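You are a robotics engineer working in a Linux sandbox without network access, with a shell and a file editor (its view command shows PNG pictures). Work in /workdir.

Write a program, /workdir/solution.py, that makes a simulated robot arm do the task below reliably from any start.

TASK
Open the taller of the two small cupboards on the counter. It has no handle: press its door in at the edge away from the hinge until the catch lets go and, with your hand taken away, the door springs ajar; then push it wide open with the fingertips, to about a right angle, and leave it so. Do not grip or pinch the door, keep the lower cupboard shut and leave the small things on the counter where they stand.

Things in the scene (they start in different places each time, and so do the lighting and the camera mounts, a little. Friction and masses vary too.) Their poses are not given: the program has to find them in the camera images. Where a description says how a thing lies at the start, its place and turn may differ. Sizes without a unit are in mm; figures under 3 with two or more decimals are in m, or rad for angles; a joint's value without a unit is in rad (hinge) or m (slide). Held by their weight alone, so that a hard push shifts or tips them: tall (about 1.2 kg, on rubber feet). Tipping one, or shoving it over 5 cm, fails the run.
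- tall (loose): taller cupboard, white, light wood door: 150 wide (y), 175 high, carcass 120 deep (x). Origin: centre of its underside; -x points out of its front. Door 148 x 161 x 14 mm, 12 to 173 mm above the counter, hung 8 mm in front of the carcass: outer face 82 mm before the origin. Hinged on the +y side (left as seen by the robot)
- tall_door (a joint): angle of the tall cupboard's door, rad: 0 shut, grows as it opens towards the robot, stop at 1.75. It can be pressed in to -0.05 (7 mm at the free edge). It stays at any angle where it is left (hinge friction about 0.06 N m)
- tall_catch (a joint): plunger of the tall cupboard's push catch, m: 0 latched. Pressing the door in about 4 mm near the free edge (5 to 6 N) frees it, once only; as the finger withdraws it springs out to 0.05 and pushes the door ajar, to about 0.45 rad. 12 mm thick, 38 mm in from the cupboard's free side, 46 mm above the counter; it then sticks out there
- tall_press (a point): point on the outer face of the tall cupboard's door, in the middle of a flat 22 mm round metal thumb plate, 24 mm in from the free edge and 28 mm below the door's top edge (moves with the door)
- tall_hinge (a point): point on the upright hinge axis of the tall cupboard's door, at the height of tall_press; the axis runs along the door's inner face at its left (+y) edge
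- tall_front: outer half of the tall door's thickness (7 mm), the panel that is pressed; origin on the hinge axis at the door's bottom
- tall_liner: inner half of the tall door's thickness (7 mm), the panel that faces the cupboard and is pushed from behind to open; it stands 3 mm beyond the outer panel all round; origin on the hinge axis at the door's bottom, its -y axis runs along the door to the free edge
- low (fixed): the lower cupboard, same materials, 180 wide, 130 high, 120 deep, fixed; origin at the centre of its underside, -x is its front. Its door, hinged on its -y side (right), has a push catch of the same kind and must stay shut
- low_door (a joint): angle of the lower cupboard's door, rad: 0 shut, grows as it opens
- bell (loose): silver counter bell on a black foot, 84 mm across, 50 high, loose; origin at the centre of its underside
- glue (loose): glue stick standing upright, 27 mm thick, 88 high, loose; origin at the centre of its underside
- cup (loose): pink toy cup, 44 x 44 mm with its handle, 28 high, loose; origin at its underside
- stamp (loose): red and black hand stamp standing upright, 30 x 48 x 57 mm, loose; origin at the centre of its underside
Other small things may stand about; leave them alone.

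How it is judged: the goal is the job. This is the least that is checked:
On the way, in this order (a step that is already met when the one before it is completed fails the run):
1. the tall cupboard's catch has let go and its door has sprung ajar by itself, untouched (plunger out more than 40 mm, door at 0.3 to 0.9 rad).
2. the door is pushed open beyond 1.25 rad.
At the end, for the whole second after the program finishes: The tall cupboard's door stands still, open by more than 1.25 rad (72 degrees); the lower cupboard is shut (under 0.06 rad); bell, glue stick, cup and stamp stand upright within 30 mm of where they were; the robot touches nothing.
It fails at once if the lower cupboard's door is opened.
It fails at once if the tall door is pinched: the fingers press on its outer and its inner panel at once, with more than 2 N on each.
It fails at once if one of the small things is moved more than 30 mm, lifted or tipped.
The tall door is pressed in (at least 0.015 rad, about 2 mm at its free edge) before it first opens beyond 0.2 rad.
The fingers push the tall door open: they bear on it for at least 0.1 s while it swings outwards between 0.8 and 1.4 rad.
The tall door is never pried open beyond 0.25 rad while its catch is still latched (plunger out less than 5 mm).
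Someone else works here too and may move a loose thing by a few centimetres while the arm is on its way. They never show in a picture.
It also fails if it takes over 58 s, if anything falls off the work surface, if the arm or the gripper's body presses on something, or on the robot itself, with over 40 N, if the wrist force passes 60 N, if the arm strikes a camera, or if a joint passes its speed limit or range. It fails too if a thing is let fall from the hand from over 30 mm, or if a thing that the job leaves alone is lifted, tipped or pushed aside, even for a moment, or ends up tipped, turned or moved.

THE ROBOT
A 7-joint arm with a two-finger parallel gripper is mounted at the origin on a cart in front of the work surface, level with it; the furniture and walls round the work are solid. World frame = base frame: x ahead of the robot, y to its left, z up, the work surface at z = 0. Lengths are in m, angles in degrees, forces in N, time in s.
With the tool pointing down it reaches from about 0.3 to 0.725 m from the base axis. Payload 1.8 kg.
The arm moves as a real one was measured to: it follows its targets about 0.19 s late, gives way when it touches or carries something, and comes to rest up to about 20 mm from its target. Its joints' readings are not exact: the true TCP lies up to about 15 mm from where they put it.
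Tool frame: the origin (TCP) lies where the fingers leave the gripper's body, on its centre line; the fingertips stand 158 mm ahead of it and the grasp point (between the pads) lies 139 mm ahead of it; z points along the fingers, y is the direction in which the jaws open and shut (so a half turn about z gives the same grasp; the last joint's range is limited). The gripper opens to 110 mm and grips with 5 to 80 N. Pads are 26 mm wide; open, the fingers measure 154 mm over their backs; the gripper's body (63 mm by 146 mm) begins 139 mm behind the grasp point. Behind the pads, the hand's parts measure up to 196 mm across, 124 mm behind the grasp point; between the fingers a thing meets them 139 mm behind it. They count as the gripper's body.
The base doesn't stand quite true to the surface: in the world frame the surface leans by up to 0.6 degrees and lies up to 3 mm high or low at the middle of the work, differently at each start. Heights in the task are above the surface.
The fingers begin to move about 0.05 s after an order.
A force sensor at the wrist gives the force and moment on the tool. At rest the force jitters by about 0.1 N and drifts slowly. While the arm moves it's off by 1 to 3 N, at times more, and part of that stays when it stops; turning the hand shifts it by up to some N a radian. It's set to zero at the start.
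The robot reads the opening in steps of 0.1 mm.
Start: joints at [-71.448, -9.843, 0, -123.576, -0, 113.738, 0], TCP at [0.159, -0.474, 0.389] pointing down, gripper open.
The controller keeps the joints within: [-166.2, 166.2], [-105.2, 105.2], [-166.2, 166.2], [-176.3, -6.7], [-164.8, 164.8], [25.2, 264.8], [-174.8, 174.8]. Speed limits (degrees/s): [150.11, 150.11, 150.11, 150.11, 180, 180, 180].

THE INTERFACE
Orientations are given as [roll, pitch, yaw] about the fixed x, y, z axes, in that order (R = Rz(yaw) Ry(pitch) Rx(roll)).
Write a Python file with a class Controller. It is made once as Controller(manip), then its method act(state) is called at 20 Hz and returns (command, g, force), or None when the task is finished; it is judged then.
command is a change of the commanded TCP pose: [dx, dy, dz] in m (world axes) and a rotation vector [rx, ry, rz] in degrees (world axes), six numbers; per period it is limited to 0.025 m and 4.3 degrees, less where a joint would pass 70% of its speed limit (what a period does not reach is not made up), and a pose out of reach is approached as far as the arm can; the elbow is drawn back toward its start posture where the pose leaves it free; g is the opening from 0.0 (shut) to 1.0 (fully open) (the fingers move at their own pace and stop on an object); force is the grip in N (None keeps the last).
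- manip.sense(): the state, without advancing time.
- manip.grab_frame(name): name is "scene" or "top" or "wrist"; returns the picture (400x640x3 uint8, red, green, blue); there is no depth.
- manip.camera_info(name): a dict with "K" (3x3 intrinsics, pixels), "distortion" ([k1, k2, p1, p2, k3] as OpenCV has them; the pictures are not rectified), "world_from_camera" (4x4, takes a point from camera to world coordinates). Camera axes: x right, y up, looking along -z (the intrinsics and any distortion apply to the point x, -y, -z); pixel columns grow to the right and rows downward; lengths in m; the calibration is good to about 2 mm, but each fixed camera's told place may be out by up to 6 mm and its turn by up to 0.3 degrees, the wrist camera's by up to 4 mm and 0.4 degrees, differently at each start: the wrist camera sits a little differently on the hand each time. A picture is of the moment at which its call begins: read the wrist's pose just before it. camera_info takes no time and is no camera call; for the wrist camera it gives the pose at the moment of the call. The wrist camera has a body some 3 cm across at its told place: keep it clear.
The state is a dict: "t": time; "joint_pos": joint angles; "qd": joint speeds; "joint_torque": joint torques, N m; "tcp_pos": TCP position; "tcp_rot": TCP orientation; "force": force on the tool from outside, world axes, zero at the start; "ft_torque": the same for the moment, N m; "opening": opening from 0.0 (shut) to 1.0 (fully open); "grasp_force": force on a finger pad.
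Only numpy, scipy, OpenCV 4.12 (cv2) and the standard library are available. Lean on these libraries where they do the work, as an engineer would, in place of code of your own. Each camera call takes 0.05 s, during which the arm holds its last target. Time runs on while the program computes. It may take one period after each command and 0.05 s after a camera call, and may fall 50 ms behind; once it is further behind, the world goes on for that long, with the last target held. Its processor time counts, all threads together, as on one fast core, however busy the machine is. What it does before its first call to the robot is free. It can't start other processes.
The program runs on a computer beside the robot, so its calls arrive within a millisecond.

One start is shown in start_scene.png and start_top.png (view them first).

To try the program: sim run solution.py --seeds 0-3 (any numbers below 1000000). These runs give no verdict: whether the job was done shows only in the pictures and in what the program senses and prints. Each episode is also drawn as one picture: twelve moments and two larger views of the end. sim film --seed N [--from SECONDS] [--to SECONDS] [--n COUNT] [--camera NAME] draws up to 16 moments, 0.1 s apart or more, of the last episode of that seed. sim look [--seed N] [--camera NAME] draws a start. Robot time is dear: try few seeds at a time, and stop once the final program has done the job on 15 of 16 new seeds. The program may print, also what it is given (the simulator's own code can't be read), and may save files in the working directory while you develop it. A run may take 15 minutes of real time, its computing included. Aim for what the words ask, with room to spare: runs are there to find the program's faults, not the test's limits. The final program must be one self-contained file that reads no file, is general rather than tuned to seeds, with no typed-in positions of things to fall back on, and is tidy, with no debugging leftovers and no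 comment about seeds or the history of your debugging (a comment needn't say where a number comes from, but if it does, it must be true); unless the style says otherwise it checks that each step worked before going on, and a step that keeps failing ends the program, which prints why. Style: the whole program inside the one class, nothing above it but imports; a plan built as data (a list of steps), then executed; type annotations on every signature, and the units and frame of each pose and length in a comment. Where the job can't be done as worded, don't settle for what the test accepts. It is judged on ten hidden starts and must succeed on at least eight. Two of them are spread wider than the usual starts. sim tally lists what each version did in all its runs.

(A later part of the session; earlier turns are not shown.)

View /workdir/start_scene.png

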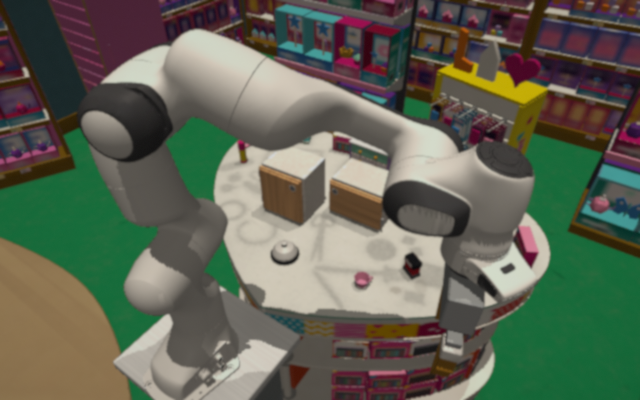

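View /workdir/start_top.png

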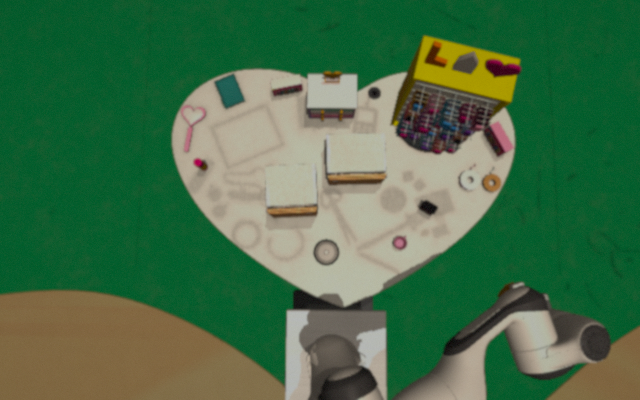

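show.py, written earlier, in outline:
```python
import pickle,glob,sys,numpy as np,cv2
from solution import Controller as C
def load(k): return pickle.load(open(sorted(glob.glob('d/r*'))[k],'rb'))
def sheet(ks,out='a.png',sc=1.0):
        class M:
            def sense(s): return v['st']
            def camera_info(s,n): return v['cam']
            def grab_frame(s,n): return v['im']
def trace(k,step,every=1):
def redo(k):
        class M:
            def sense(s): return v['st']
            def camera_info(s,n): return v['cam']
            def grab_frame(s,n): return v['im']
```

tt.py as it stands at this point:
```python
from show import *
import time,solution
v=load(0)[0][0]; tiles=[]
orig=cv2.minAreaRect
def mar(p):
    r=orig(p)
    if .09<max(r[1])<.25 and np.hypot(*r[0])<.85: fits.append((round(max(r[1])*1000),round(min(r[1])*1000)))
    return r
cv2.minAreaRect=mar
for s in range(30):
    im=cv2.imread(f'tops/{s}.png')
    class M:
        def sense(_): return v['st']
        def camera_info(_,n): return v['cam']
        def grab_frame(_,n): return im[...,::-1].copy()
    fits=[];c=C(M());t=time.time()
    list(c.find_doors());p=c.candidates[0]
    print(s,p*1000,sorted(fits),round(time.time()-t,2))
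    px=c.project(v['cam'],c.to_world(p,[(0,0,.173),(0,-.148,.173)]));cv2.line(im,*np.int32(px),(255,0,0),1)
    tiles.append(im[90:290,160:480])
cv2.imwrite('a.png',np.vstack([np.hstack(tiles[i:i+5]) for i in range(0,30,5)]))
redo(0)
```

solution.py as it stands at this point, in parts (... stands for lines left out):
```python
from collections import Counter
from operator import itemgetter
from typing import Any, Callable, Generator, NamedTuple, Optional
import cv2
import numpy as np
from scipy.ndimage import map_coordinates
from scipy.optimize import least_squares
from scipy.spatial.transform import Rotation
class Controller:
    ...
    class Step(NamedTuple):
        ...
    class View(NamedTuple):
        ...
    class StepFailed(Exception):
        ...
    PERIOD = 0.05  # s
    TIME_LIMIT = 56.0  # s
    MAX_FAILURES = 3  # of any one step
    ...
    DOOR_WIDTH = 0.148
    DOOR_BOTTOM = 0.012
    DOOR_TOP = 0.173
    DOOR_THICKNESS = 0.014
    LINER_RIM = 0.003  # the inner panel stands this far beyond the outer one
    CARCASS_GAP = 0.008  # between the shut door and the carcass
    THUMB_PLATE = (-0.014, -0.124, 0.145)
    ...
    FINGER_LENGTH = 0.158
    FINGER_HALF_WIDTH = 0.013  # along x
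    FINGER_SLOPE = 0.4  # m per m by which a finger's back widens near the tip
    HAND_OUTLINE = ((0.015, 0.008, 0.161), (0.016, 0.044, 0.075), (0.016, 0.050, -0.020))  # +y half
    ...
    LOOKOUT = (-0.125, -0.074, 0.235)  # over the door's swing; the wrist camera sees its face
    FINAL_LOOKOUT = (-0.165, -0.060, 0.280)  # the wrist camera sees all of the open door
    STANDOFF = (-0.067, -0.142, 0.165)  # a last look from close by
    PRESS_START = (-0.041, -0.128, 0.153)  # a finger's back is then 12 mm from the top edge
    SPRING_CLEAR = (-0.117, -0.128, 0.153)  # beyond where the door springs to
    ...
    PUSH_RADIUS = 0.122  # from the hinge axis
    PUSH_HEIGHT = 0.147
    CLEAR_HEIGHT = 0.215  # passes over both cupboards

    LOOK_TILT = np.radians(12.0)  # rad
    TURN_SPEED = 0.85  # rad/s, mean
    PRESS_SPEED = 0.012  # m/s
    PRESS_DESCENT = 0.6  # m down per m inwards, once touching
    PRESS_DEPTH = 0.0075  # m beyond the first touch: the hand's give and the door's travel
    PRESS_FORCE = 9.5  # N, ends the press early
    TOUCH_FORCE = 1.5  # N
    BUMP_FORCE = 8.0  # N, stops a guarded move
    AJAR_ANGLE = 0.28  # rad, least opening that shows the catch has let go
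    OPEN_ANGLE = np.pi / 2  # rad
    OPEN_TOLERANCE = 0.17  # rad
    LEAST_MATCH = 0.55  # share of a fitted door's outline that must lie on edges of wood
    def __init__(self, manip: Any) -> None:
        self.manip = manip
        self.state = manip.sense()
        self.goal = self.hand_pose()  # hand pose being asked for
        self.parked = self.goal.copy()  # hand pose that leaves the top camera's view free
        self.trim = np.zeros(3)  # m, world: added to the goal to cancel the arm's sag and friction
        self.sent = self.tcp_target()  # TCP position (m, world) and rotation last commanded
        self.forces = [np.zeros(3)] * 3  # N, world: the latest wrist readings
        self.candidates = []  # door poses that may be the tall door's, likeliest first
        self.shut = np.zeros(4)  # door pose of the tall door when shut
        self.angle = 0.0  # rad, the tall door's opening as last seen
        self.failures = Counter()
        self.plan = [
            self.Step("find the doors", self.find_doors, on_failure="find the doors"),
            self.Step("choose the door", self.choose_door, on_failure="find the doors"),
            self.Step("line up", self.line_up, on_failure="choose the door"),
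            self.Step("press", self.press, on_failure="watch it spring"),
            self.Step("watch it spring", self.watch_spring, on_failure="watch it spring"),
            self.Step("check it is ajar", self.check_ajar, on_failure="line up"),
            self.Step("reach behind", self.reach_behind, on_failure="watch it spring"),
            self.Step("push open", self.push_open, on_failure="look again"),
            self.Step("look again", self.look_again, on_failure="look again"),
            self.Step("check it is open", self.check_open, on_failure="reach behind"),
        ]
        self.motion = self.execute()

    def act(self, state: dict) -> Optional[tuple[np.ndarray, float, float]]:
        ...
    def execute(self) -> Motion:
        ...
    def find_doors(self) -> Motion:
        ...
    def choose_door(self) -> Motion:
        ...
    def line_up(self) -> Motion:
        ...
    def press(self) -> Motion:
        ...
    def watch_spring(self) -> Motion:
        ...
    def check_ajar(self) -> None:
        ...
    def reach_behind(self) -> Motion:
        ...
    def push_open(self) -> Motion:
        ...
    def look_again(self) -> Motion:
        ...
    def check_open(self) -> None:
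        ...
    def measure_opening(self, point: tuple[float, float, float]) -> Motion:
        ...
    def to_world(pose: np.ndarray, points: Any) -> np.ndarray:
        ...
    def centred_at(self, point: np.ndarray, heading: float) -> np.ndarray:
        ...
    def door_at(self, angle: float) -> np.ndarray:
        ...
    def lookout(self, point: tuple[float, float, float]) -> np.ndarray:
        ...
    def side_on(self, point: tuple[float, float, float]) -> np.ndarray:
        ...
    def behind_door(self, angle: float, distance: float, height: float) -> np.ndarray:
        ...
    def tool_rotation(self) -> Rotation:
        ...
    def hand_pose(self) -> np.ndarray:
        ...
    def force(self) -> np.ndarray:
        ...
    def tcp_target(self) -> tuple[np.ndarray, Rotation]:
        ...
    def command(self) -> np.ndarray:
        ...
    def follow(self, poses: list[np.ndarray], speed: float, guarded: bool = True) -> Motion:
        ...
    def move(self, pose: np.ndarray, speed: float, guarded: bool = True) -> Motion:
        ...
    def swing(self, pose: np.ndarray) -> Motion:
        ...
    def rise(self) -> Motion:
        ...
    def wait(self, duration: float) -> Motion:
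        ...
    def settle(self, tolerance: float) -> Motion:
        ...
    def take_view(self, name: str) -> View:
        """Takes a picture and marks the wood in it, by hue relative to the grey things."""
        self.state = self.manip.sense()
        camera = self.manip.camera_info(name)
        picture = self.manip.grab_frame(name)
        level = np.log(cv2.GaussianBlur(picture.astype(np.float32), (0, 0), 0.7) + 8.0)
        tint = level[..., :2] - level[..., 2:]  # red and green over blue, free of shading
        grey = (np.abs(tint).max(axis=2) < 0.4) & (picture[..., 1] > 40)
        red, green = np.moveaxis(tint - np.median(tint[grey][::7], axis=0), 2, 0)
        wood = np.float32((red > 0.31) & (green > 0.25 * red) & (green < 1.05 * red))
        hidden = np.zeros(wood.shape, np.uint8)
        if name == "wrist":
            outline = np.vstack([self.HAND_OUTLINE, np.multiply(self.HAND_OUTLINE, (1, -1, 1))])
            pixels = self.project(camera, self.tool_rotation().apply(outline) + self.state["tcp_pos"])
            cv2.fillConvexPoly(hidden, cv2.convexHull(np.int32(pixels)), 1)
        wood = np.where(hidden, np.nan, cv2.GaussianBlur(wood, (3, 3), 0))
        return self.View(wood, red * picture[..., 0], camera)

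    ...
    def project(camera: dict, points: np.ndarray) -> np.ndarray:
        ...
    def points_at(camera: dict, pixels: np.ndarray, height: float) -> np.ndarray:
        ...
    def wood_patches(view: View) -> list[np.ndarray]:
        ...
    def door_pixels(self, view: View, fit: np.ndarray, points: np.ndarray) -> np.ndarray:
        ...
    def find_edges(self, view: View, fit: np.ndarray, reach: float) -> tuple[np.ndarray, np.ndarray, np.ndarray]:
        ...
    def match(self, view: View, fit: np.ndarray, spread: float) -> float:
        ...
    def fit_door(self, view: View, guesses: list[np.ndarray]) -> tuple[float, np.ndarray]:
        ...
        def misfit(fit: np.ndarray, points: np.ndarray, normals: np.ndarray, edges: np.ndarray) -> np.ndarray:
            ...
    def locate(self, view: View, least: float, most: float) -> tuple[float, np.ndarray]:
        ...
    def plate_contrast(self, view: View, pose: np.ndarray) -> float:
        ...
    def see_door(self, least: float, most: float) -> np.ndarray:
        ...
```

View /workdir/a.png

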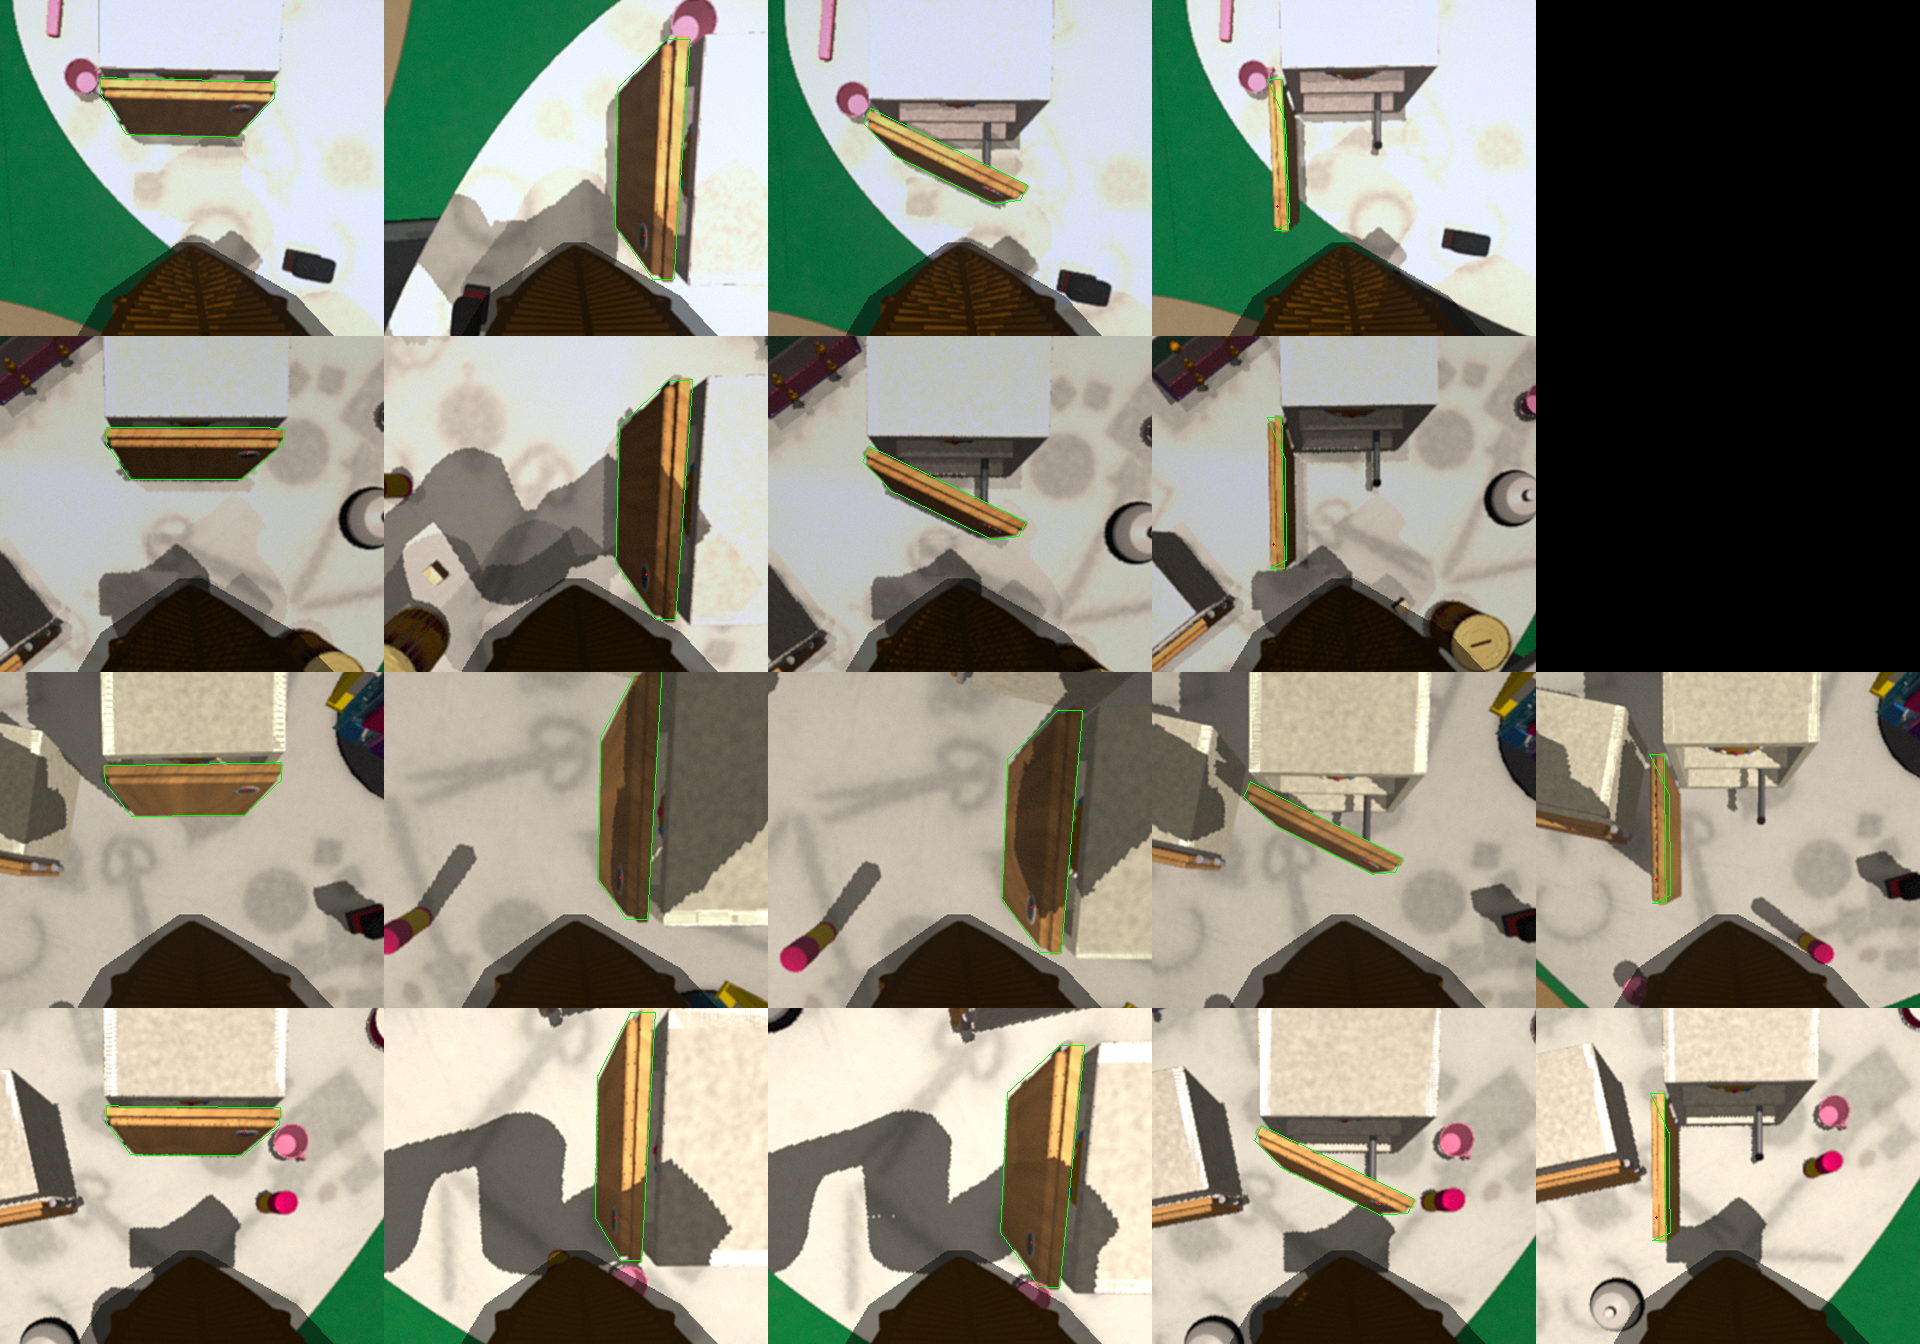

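```bash
cd /workdir; sed -i 's/PRESS_DEPTH = 0.0075/PRESS_DEPTH = 0.0068/; s/PRESS_FORCE = 9.5/PRESS_FORCE = 8.5/' solution.py
cat > fault.py <<'E'
    def press(s):
        s.PRESS_FORCE = 8.5 if s.failures else 2.5
        yield from super().press()
    def push_open(s):
        s.OPEN_ANGLE = np.pi/2 if s.failures['check it is open'] else 1.1
        yield from super().push_open()
        s.OPEN_ANGLE = np.pi/2
E
cat solution.py wrap.py fault.py > dev.py; sim run dev.py --seeds 14 ; python3 -c "
from show import *
press(-1)"
```

```text
seed 14: ran (44.81 s, 0.31 s of it while the program computed)
  peaks (forces smoothed over 0.04 s; joint_speed as a share of its limit): {'wrist_N': 10.99, 'joint_speed': 0.4}
  printed:
    3.6 choose the door [478  64  -3 438] 0.85 0.98
    7.0 line up [481  64  -4 440] 0.83 0.98
    12.8 watch it spring [479  66  -7 422] 0.7 1.0
    Step 'check it is ajar' failed at 12.8 s: the door is open by only 0.02 rad.
    15.7 line up [482  64  -4 435] 0.83 0.99
    21.8 watch it spring [477  65  -7  11] 0.76 0.78
    32.2 look again [ 479   64  -11 -690] 0.89 0.35
    Step 'check it is open' failed at 32.2 s: the door is open by only 1.12 rad.
    43.4 look again [  478    65   -12 -1123] 0.82 0.0
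    Done: the door stands open by 89 degrees.
seed 14 drawn, picture: /workdir/pics/film_13_14.png
1 run
 touch [ -32.7 -127.5  153.2] deep [ -24.1 -128.5  152.5] Fmax 8.6 curve 0.0:0.6/-0.0 0.9:2.8/1.3 1.1:3.3/1.5 1.6:4.2/2.6 2.1:5.5/3.5 2.7:6.3/4.1 3.8:5.9/4.6 5.4:5.9/5.2 7.6:6.0/5.3 8.4:8.1/7.9
   line up 3.0   reach behind 3.0   push open 3.3  q [ -71.4  -49.   -17.5 -153.9   -8.1  110.8 -127.2] [   5.6   -1.6   12.  -123.7   13.1  127.1   62.8]
```

```bash
cd /workdir; cat > m.py <<'E'
from show import *
def masks(k,idx,out='a.png'):
  views,log=load(k); rows=[]
  for i in idx:
    v=views[i]
    class M:
        def sense(s): return v['st']
        def camera_info(s,n): return v['cam']
        def grab_frame(s,n): return v['im']
    c=C(M());V=c.take_view(v['n']); ys,xs=(slice(50,230),slice(220,440));sc=4
    im=cv2.resize(v['im'][ys,xs,::-1],None,fx=sc,fy=sc,interpolation=cv2.INTER_NEAREST)
    m=cv2.resize(np.uint8(V.wood[ys,xs]>.5),None,fx=sc,fy=sc,interpolation=cv2.INTER_NEAREST)
    cv2.drawContours(im,cv2.findContours(m,cv2.RETR_LIST,cv2.CHAIN_APPROX_NONE)[0],-1,(255,0,0),1); rows.append(im)
  cv2.imwrite(out,np.vstack([np.hstack(rows[:2]),np.hstack(rows[2:])]))
masks(-1,[1,3,5,7])
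E
python3 m.py
```

View /workdir/a.png

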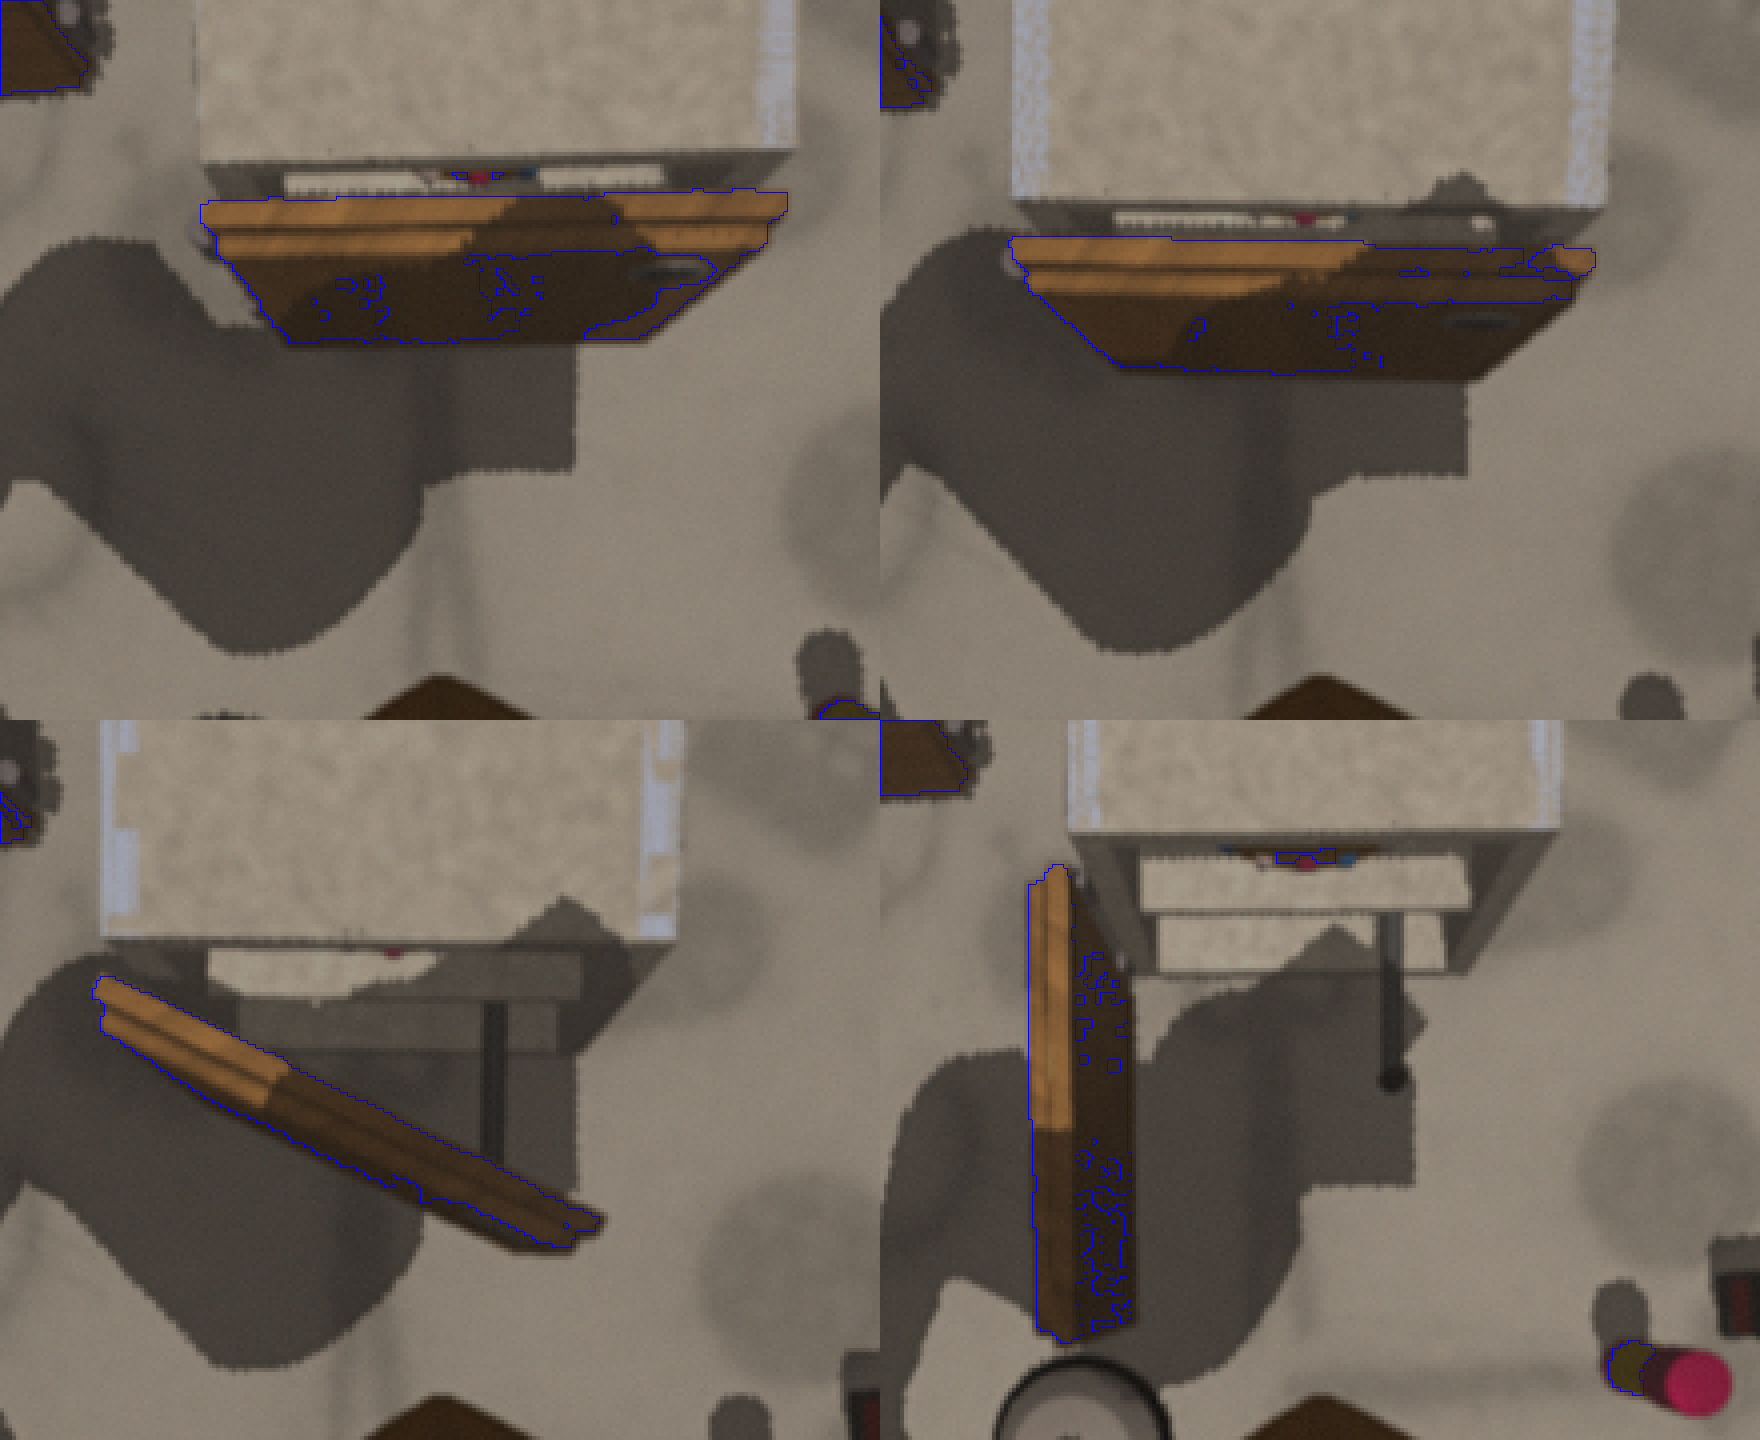

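```bash
cd /workdir; cat > t3.py <<'E'
from show import *
np.set_printoptions(precision=2)
files=sorted(glob.glob('d/r*'))
for k in range(len(files)):
  views,log=load(k)
  for v in [w for w in views if w['n']=='wrist' and w['fits']][-3::2]:
    class M:
        def sense(s): return v['st']
        def camera_info(s,n): return v['cam']
        def grab_frame(s,n): return v['im']
    c=C(M());p=max(v['fits'],key=lambda f:f[1])[2]
    px=c.project(v['cam'],c.to_world(p,[(x,y,z) for x in(0,-.014) for y in(0,-.148) for z in(.012,.173)]))
    m=np.zeros((400,640),np.uint8);cv2.fillConvexPoly(m,cv2.convexHull(np.int32(px)),1)
    ok=~np.isnan(c.take_view('wrist').wood)
    ins=(cv2.erode(m,np.ones((7,7)))>0)&ok; out=(cv2.dilate(m,np.ones((41,41)))>cv2.dilate(m,np.ones((7,7))))&ok
    im=cv2.GaussianBlur(v['im'].astype(np.float32),(0,0),.7); bl=np.percentile(im[::4,::4].min(2),.5); res=[]
    for lv in (np.log(im+8),np.log(np.maximum(im-bl,0)+4),np.log(np.maximum(im-bl,0)+2)):
        t=lv[...,:2]-lv[...,2:];g=(np.abs(t).max(2)<.4)&(v['im'][...,1]>40);r=t[...,0]-np.median(t[g][:,0])
        res.append(np.r_[np.percentile(r[ins],[12,50]),np.percentile(r[out],[90])])
    print(k,v['step'][:8],round(float(bl),1),np.percentile(im[ins],15,axis=0).round(),*res)
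E
python3 t3.py
```

```text
0 line up 2.8 [57. 39. 24.] [0.63 0.71 0.06] [0.76 0.78 0.07] [0.79 0.81 0.07]
0 check it 4.3 [58. 39. 24.] [0.61 0.69 0.05] [0.76 0.78 0.06] [0.78 0.81 0.06]
1 line up 1.1 [74. 53. 31.] [0.59 0.73 0.22] [0.63 0.79 0.25] [0.64 0.81 0.26]
1 check it 1.6 [38. 26. 14.] [0.64 0.72 0.2 ] [0.68 0.84 0.23] [0.7  0.89 0.24]
2 line up 1.4 [52. 38. 25.] [0.43 0.51 0.07] [0.51 0.58 0.08] [0.54 0.62 0.08]
2 check it 3.1 [89. 64. 38.] [0.61 0.63 0.07] [0.69 0.71 0.09] [0.71 0.74 0.09]
3 let it s 0.7 [31. 21. 11.] [0.67 0.74 0.14] [0.71 0.86 0.15] [0.73 0.92 0.15]
3 let it s 0.7 [30. 20. 11.] [0.67 0.74 0.14] [0.71 0.86 0.15] [0.73 0.93 0.15]
4 choose t 1.5 [31. 21. 11.] [0.66 0.74 0.15] [0.71 0.88 0.16] [0.73 0.95 0.17]
4 let it s 1.0 [31. 21. 11.] [0.67 0.74 0.16] [0.72 0.87 0.17] [0.74 0.94 0.17]
5 choose t 1.5 [31. 21. 11.] [0.66 0.74 0.15] [0.71 0.88 0.16] [0.73 0.95 0.17]
5 let it s 1.0 [31. 20. 11.] [0.67 0.74 0.14] [0.71 0.87 0.15] [0.73 0.94 0.16]
6 choose t 1.5 [31. 21. 11.] [0.66 0.74 0.15] [0.71 0.88 0.16] [0.73 0.95 0.17]
6 let it s 1.3 [33. 22. 12.] [0.66 0.75 0.21] [0.7  0.85 0.23] [0.72 0.88 0.23]
7 line up 4.6 [48. 36. 24.] [0.44 0.54 0.13] [0.6  0.72 0.21] [0.63 0.76 0.21]
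7 look aga 3.3 [42. 32. 22.] [0.47 0.61 0.13] [0.61 0.7  0.18] [0.65 0.73 0.18]
8 line up 0.9 [34. 22. 11.] [0.66 0.72 0.09] [0.79 0.86 0.11] [0.86 0.92 0.11]
8 look aga 1.3 [31. 20. 10.] [0.68 0.77 0.07] [0.81 0.88 0.09] [0.83 0.92 0.1 ]
9 line up 0.7 [41. 30. 18.] [0.46 0.55 0.08] [0.55 0.63 0.08] [0.59 0.68 0.09]
9 look aga 2.6 [90. 64. 38.] [0.61 0.63 0.07] [0.68 0.7  0.08] [0.7  0.73 0.09]
10 line up 3.3 [60. 43. 25.] [0.59 0.62 0.06] [0.71 0.74 0.07] [0.74 0.78 0.07]
10 look aga 3.7 [57. 40. 23.] [0.6  0.68 0.05] [0.73 0.75 0.06] [0.75 0.77 0.07]
11 watch it 5.6 [55. 41. 28.] [0.35 0.43 0.01] [0.47 0.56 0.02] [0.51 0.6  0.02]
11 look aga 5.5 [43. 33. 24.] [0.31 0.41 0.01] [0.43 0.53 0.02] [0.47 0.57 0.03]
```

```bash
cd /workdir; python3 - <<'E'
s=open('solution.py').read()
s=s.replace("""        level = np.log(cv2.GaussianBlur(picture.astype(np.float32), (0, 0), 0.7) + 8.0)
""","""        smooth = cv2.GaussianBlur(picture.astype(np.float32), (0, 0), 0.7)
        haze = np.percentile(smooth[::4, ::4].min(axis=2), 0.5)  # washes out the colour in shadows
        level = np.log(np.maximum(smooth - haze, 0.0) + 3.0)
""")
open('solution.py','w').write(s)
E
python3 tt.py | cut -c1-90 | head -30; python3 -c "
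from show import *
for k in (1,2,7,8,9,10,11): print(k);redo(k)"; python3 m.py
```

View /workdir/a.png

```text
0 [ 564.2  332.5    0.  -509.3] [(141, 15), (166, 16)] 0.09
1 [470.9  36.5   0.  205.3] [(139, 15), (168, 17)] 0.09
2 [557.2 391.2   0.   49.8] [(136, 17), (160, 16)] 0.08
3 [ 575.3  -51.6    0.  -361.9] [(139, 18), (163, 17)] 0.08
4 [523.8 434.6   0.    2. ] [(142, 18), (166, 21)] 0.09
5 [601.   18.5   0.  136.7] [(139, 19), (161, 18)] 0.09
6 [545.1 272.4   0.  223.2] [(139, 18), (164, 17)] 0.07
7 [ 643.3   43.8   -0.  -615.8] [(142, 18), (165, 17)] 0.06
8 [460.2 312.1   0.  145.1] [(142, 23), (165, 24)] 0.06
9 [559.9  63.3  -0.  145.7] [(138, 18), (160, 17)] 0.07
10 [553.  288.8   0.  -49.8] [(139, 16), (162, 16)] 0.06
11 [596.8 243.3   0.  -47.7] [(143, 18), (166, 17)] 0.06
12 [ 600.     8.7    0.  -528.6] [(140, 17), (164, 12)] 0.06
13 [536.9 -44.4   0.   83.9] [(139, 16), (165, 16)] 0.06
14 [473.5  83.7   0.  467.5] [(140, 18), (166, 21)] 0.07
15 [ 580.3  322.7    0.  -504.2] [(143, 15), (168, 17)] 0.06
16 [492.1  91.2   0.  413.8] [(137, 17), (162, 17)] 0.07
17 [ 540.7  399.8    0.  -256.7] [(144, 15), (166, 15)] 0.1
18 [544.5  18.8   0.  -79.6] [(136, 18), (161, 18)] 0.1
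19 [494.1 -11.8   0.  -98.1] [(139, 17), (160, 15)] 0.09
20 [588.2  58.    0.  271.5] [(138, 29), (165, 16)] 0.09
21 [ 608.3  280.3    0.  -587. ] [(142, 14), (161, 12)] 0.09
22 [537.  -32.3   0.   69.4] [(140, 20), (163, 15)] 0.09
23 [527.  338.6   0.    2. ] [(139, 18), (161, 17)] 0.06
24 [ 571.3   94.    -0.  -165. ] [(138, 18), (164, 15)] 0.06
25 [580.7 179.9  -0.  102.9] [(140, 18), (165, 16)] 0.06
26 [ 592.4  285.7    0.  -278.6] [(139, 16), (162, 16)] 0.06
27 [563.4 101.3   0.  133.4] [(137, 17), (163, 15)] 0.08
28 [480.5 392.8   0.  283.4] [(143, 18), (163, 17)] 0.08
29 [511.7 320.7   0.  102.6] [(140, 17), (161, 13)] 0.07
1
choose the door [450.3 187.   12.  140.7] 0.83 -0.59
choose the door [548.6 -53.2  -0.9  87.7] 0.88 0.81
line up [546.9 -50.9   1.1  91.5] 0.9 0.52
let it spring [ 548.2  -53.6   -2.3 -345.6] 0.94 0.81
check it is open [  547.    -53.9    -3.  -1472.8] 0.92 0.0
2
choose the door [464.9 258.1  16.1  54.8] 0.81 -0.66
choose the door [584.1  23.1   2.5 252.3] 0.9 0.93
line up [561.4  40.9   3.1 250.4] 0.81 -0.32
line up [562.5  41.3   3.5 248.1] 0.85 0.76
line up [562.7  40.9   1.7 247.5] 0.82 0.83
let it spring [ 563.6   38.7    0.9 -173.4] 0.95 0.9
check it is open [  562.7    38.     -0.5 -1326.8] 0.92 0.0
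7
choose the door [559.1 405.9   2.9 -46.7] 0.87 0.85
line up [555.6 406.    0.3 -46.1] 0.86 0.8
watch it spring [ 559.   406.     3.5 -481.9] 0.92 0.66
look again [  559.8   406.3     0.8 -1601.5] 0.93 0.0
8
choose the door [ 622.    -1.1    4.3 -624. ] 0.92 0.85
line up [ 619.8   -1.2    2.  -625. ] 0.87 0.86
watch it spring [  622.3    -1.3     2.3 -1060.7] 0.91 0.63
look again [  622.6    -1.6     2.9 -2210.8] 0.93 0.0
9
choose the door [583.   22.6   3.  254.9] 0.96 0.9
line up [562.8  37.3   0.7 249.2] 0.88 0.97
line up [562.6  37.1   2.9 256.5] 0.84 0.96
watch it spring [ 562.3   38.5    0.4 -182.4] 0.91 0.8
look again [  562.2    37.7    -0.5 -1314.1] 0.92 0.0
10
choose the door [ 555.7  -71.2   -1.3 -375. ] 0.93 0.8
line up [ 542.5  -49.8   -2.8 -384. ] 0.87 0.85
line up [ 542.8  -50.    -2.1 -380.1] 0.86 0.9
watch it spring [ 543.2  -49.9   -2.9 -809.4] 0.93 0.62
look again [  543.5   -50.6    -1.8 -1960.9] 0.92 0.0
11
choose the door [478.1  63.7  -2.2 437.6] 0.92 0.95
line up [480.9  63.4  -1.5 437.5] 0.87 0.97
watch it spring [477.7  64.5  -3.1 433.4] 0.9 0.97
line up [480.9  63.6  -1.9 438.8] 0.86 0.95
watch it spring [477.5  65.   -5.4   5.5] 0.86 0.63
look again [ 478.6   63.2   -6.9 -692.4] 0.92 0.22
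look again [  478.     63.6    -7.7 -1132.3] 0.93 0.0
```

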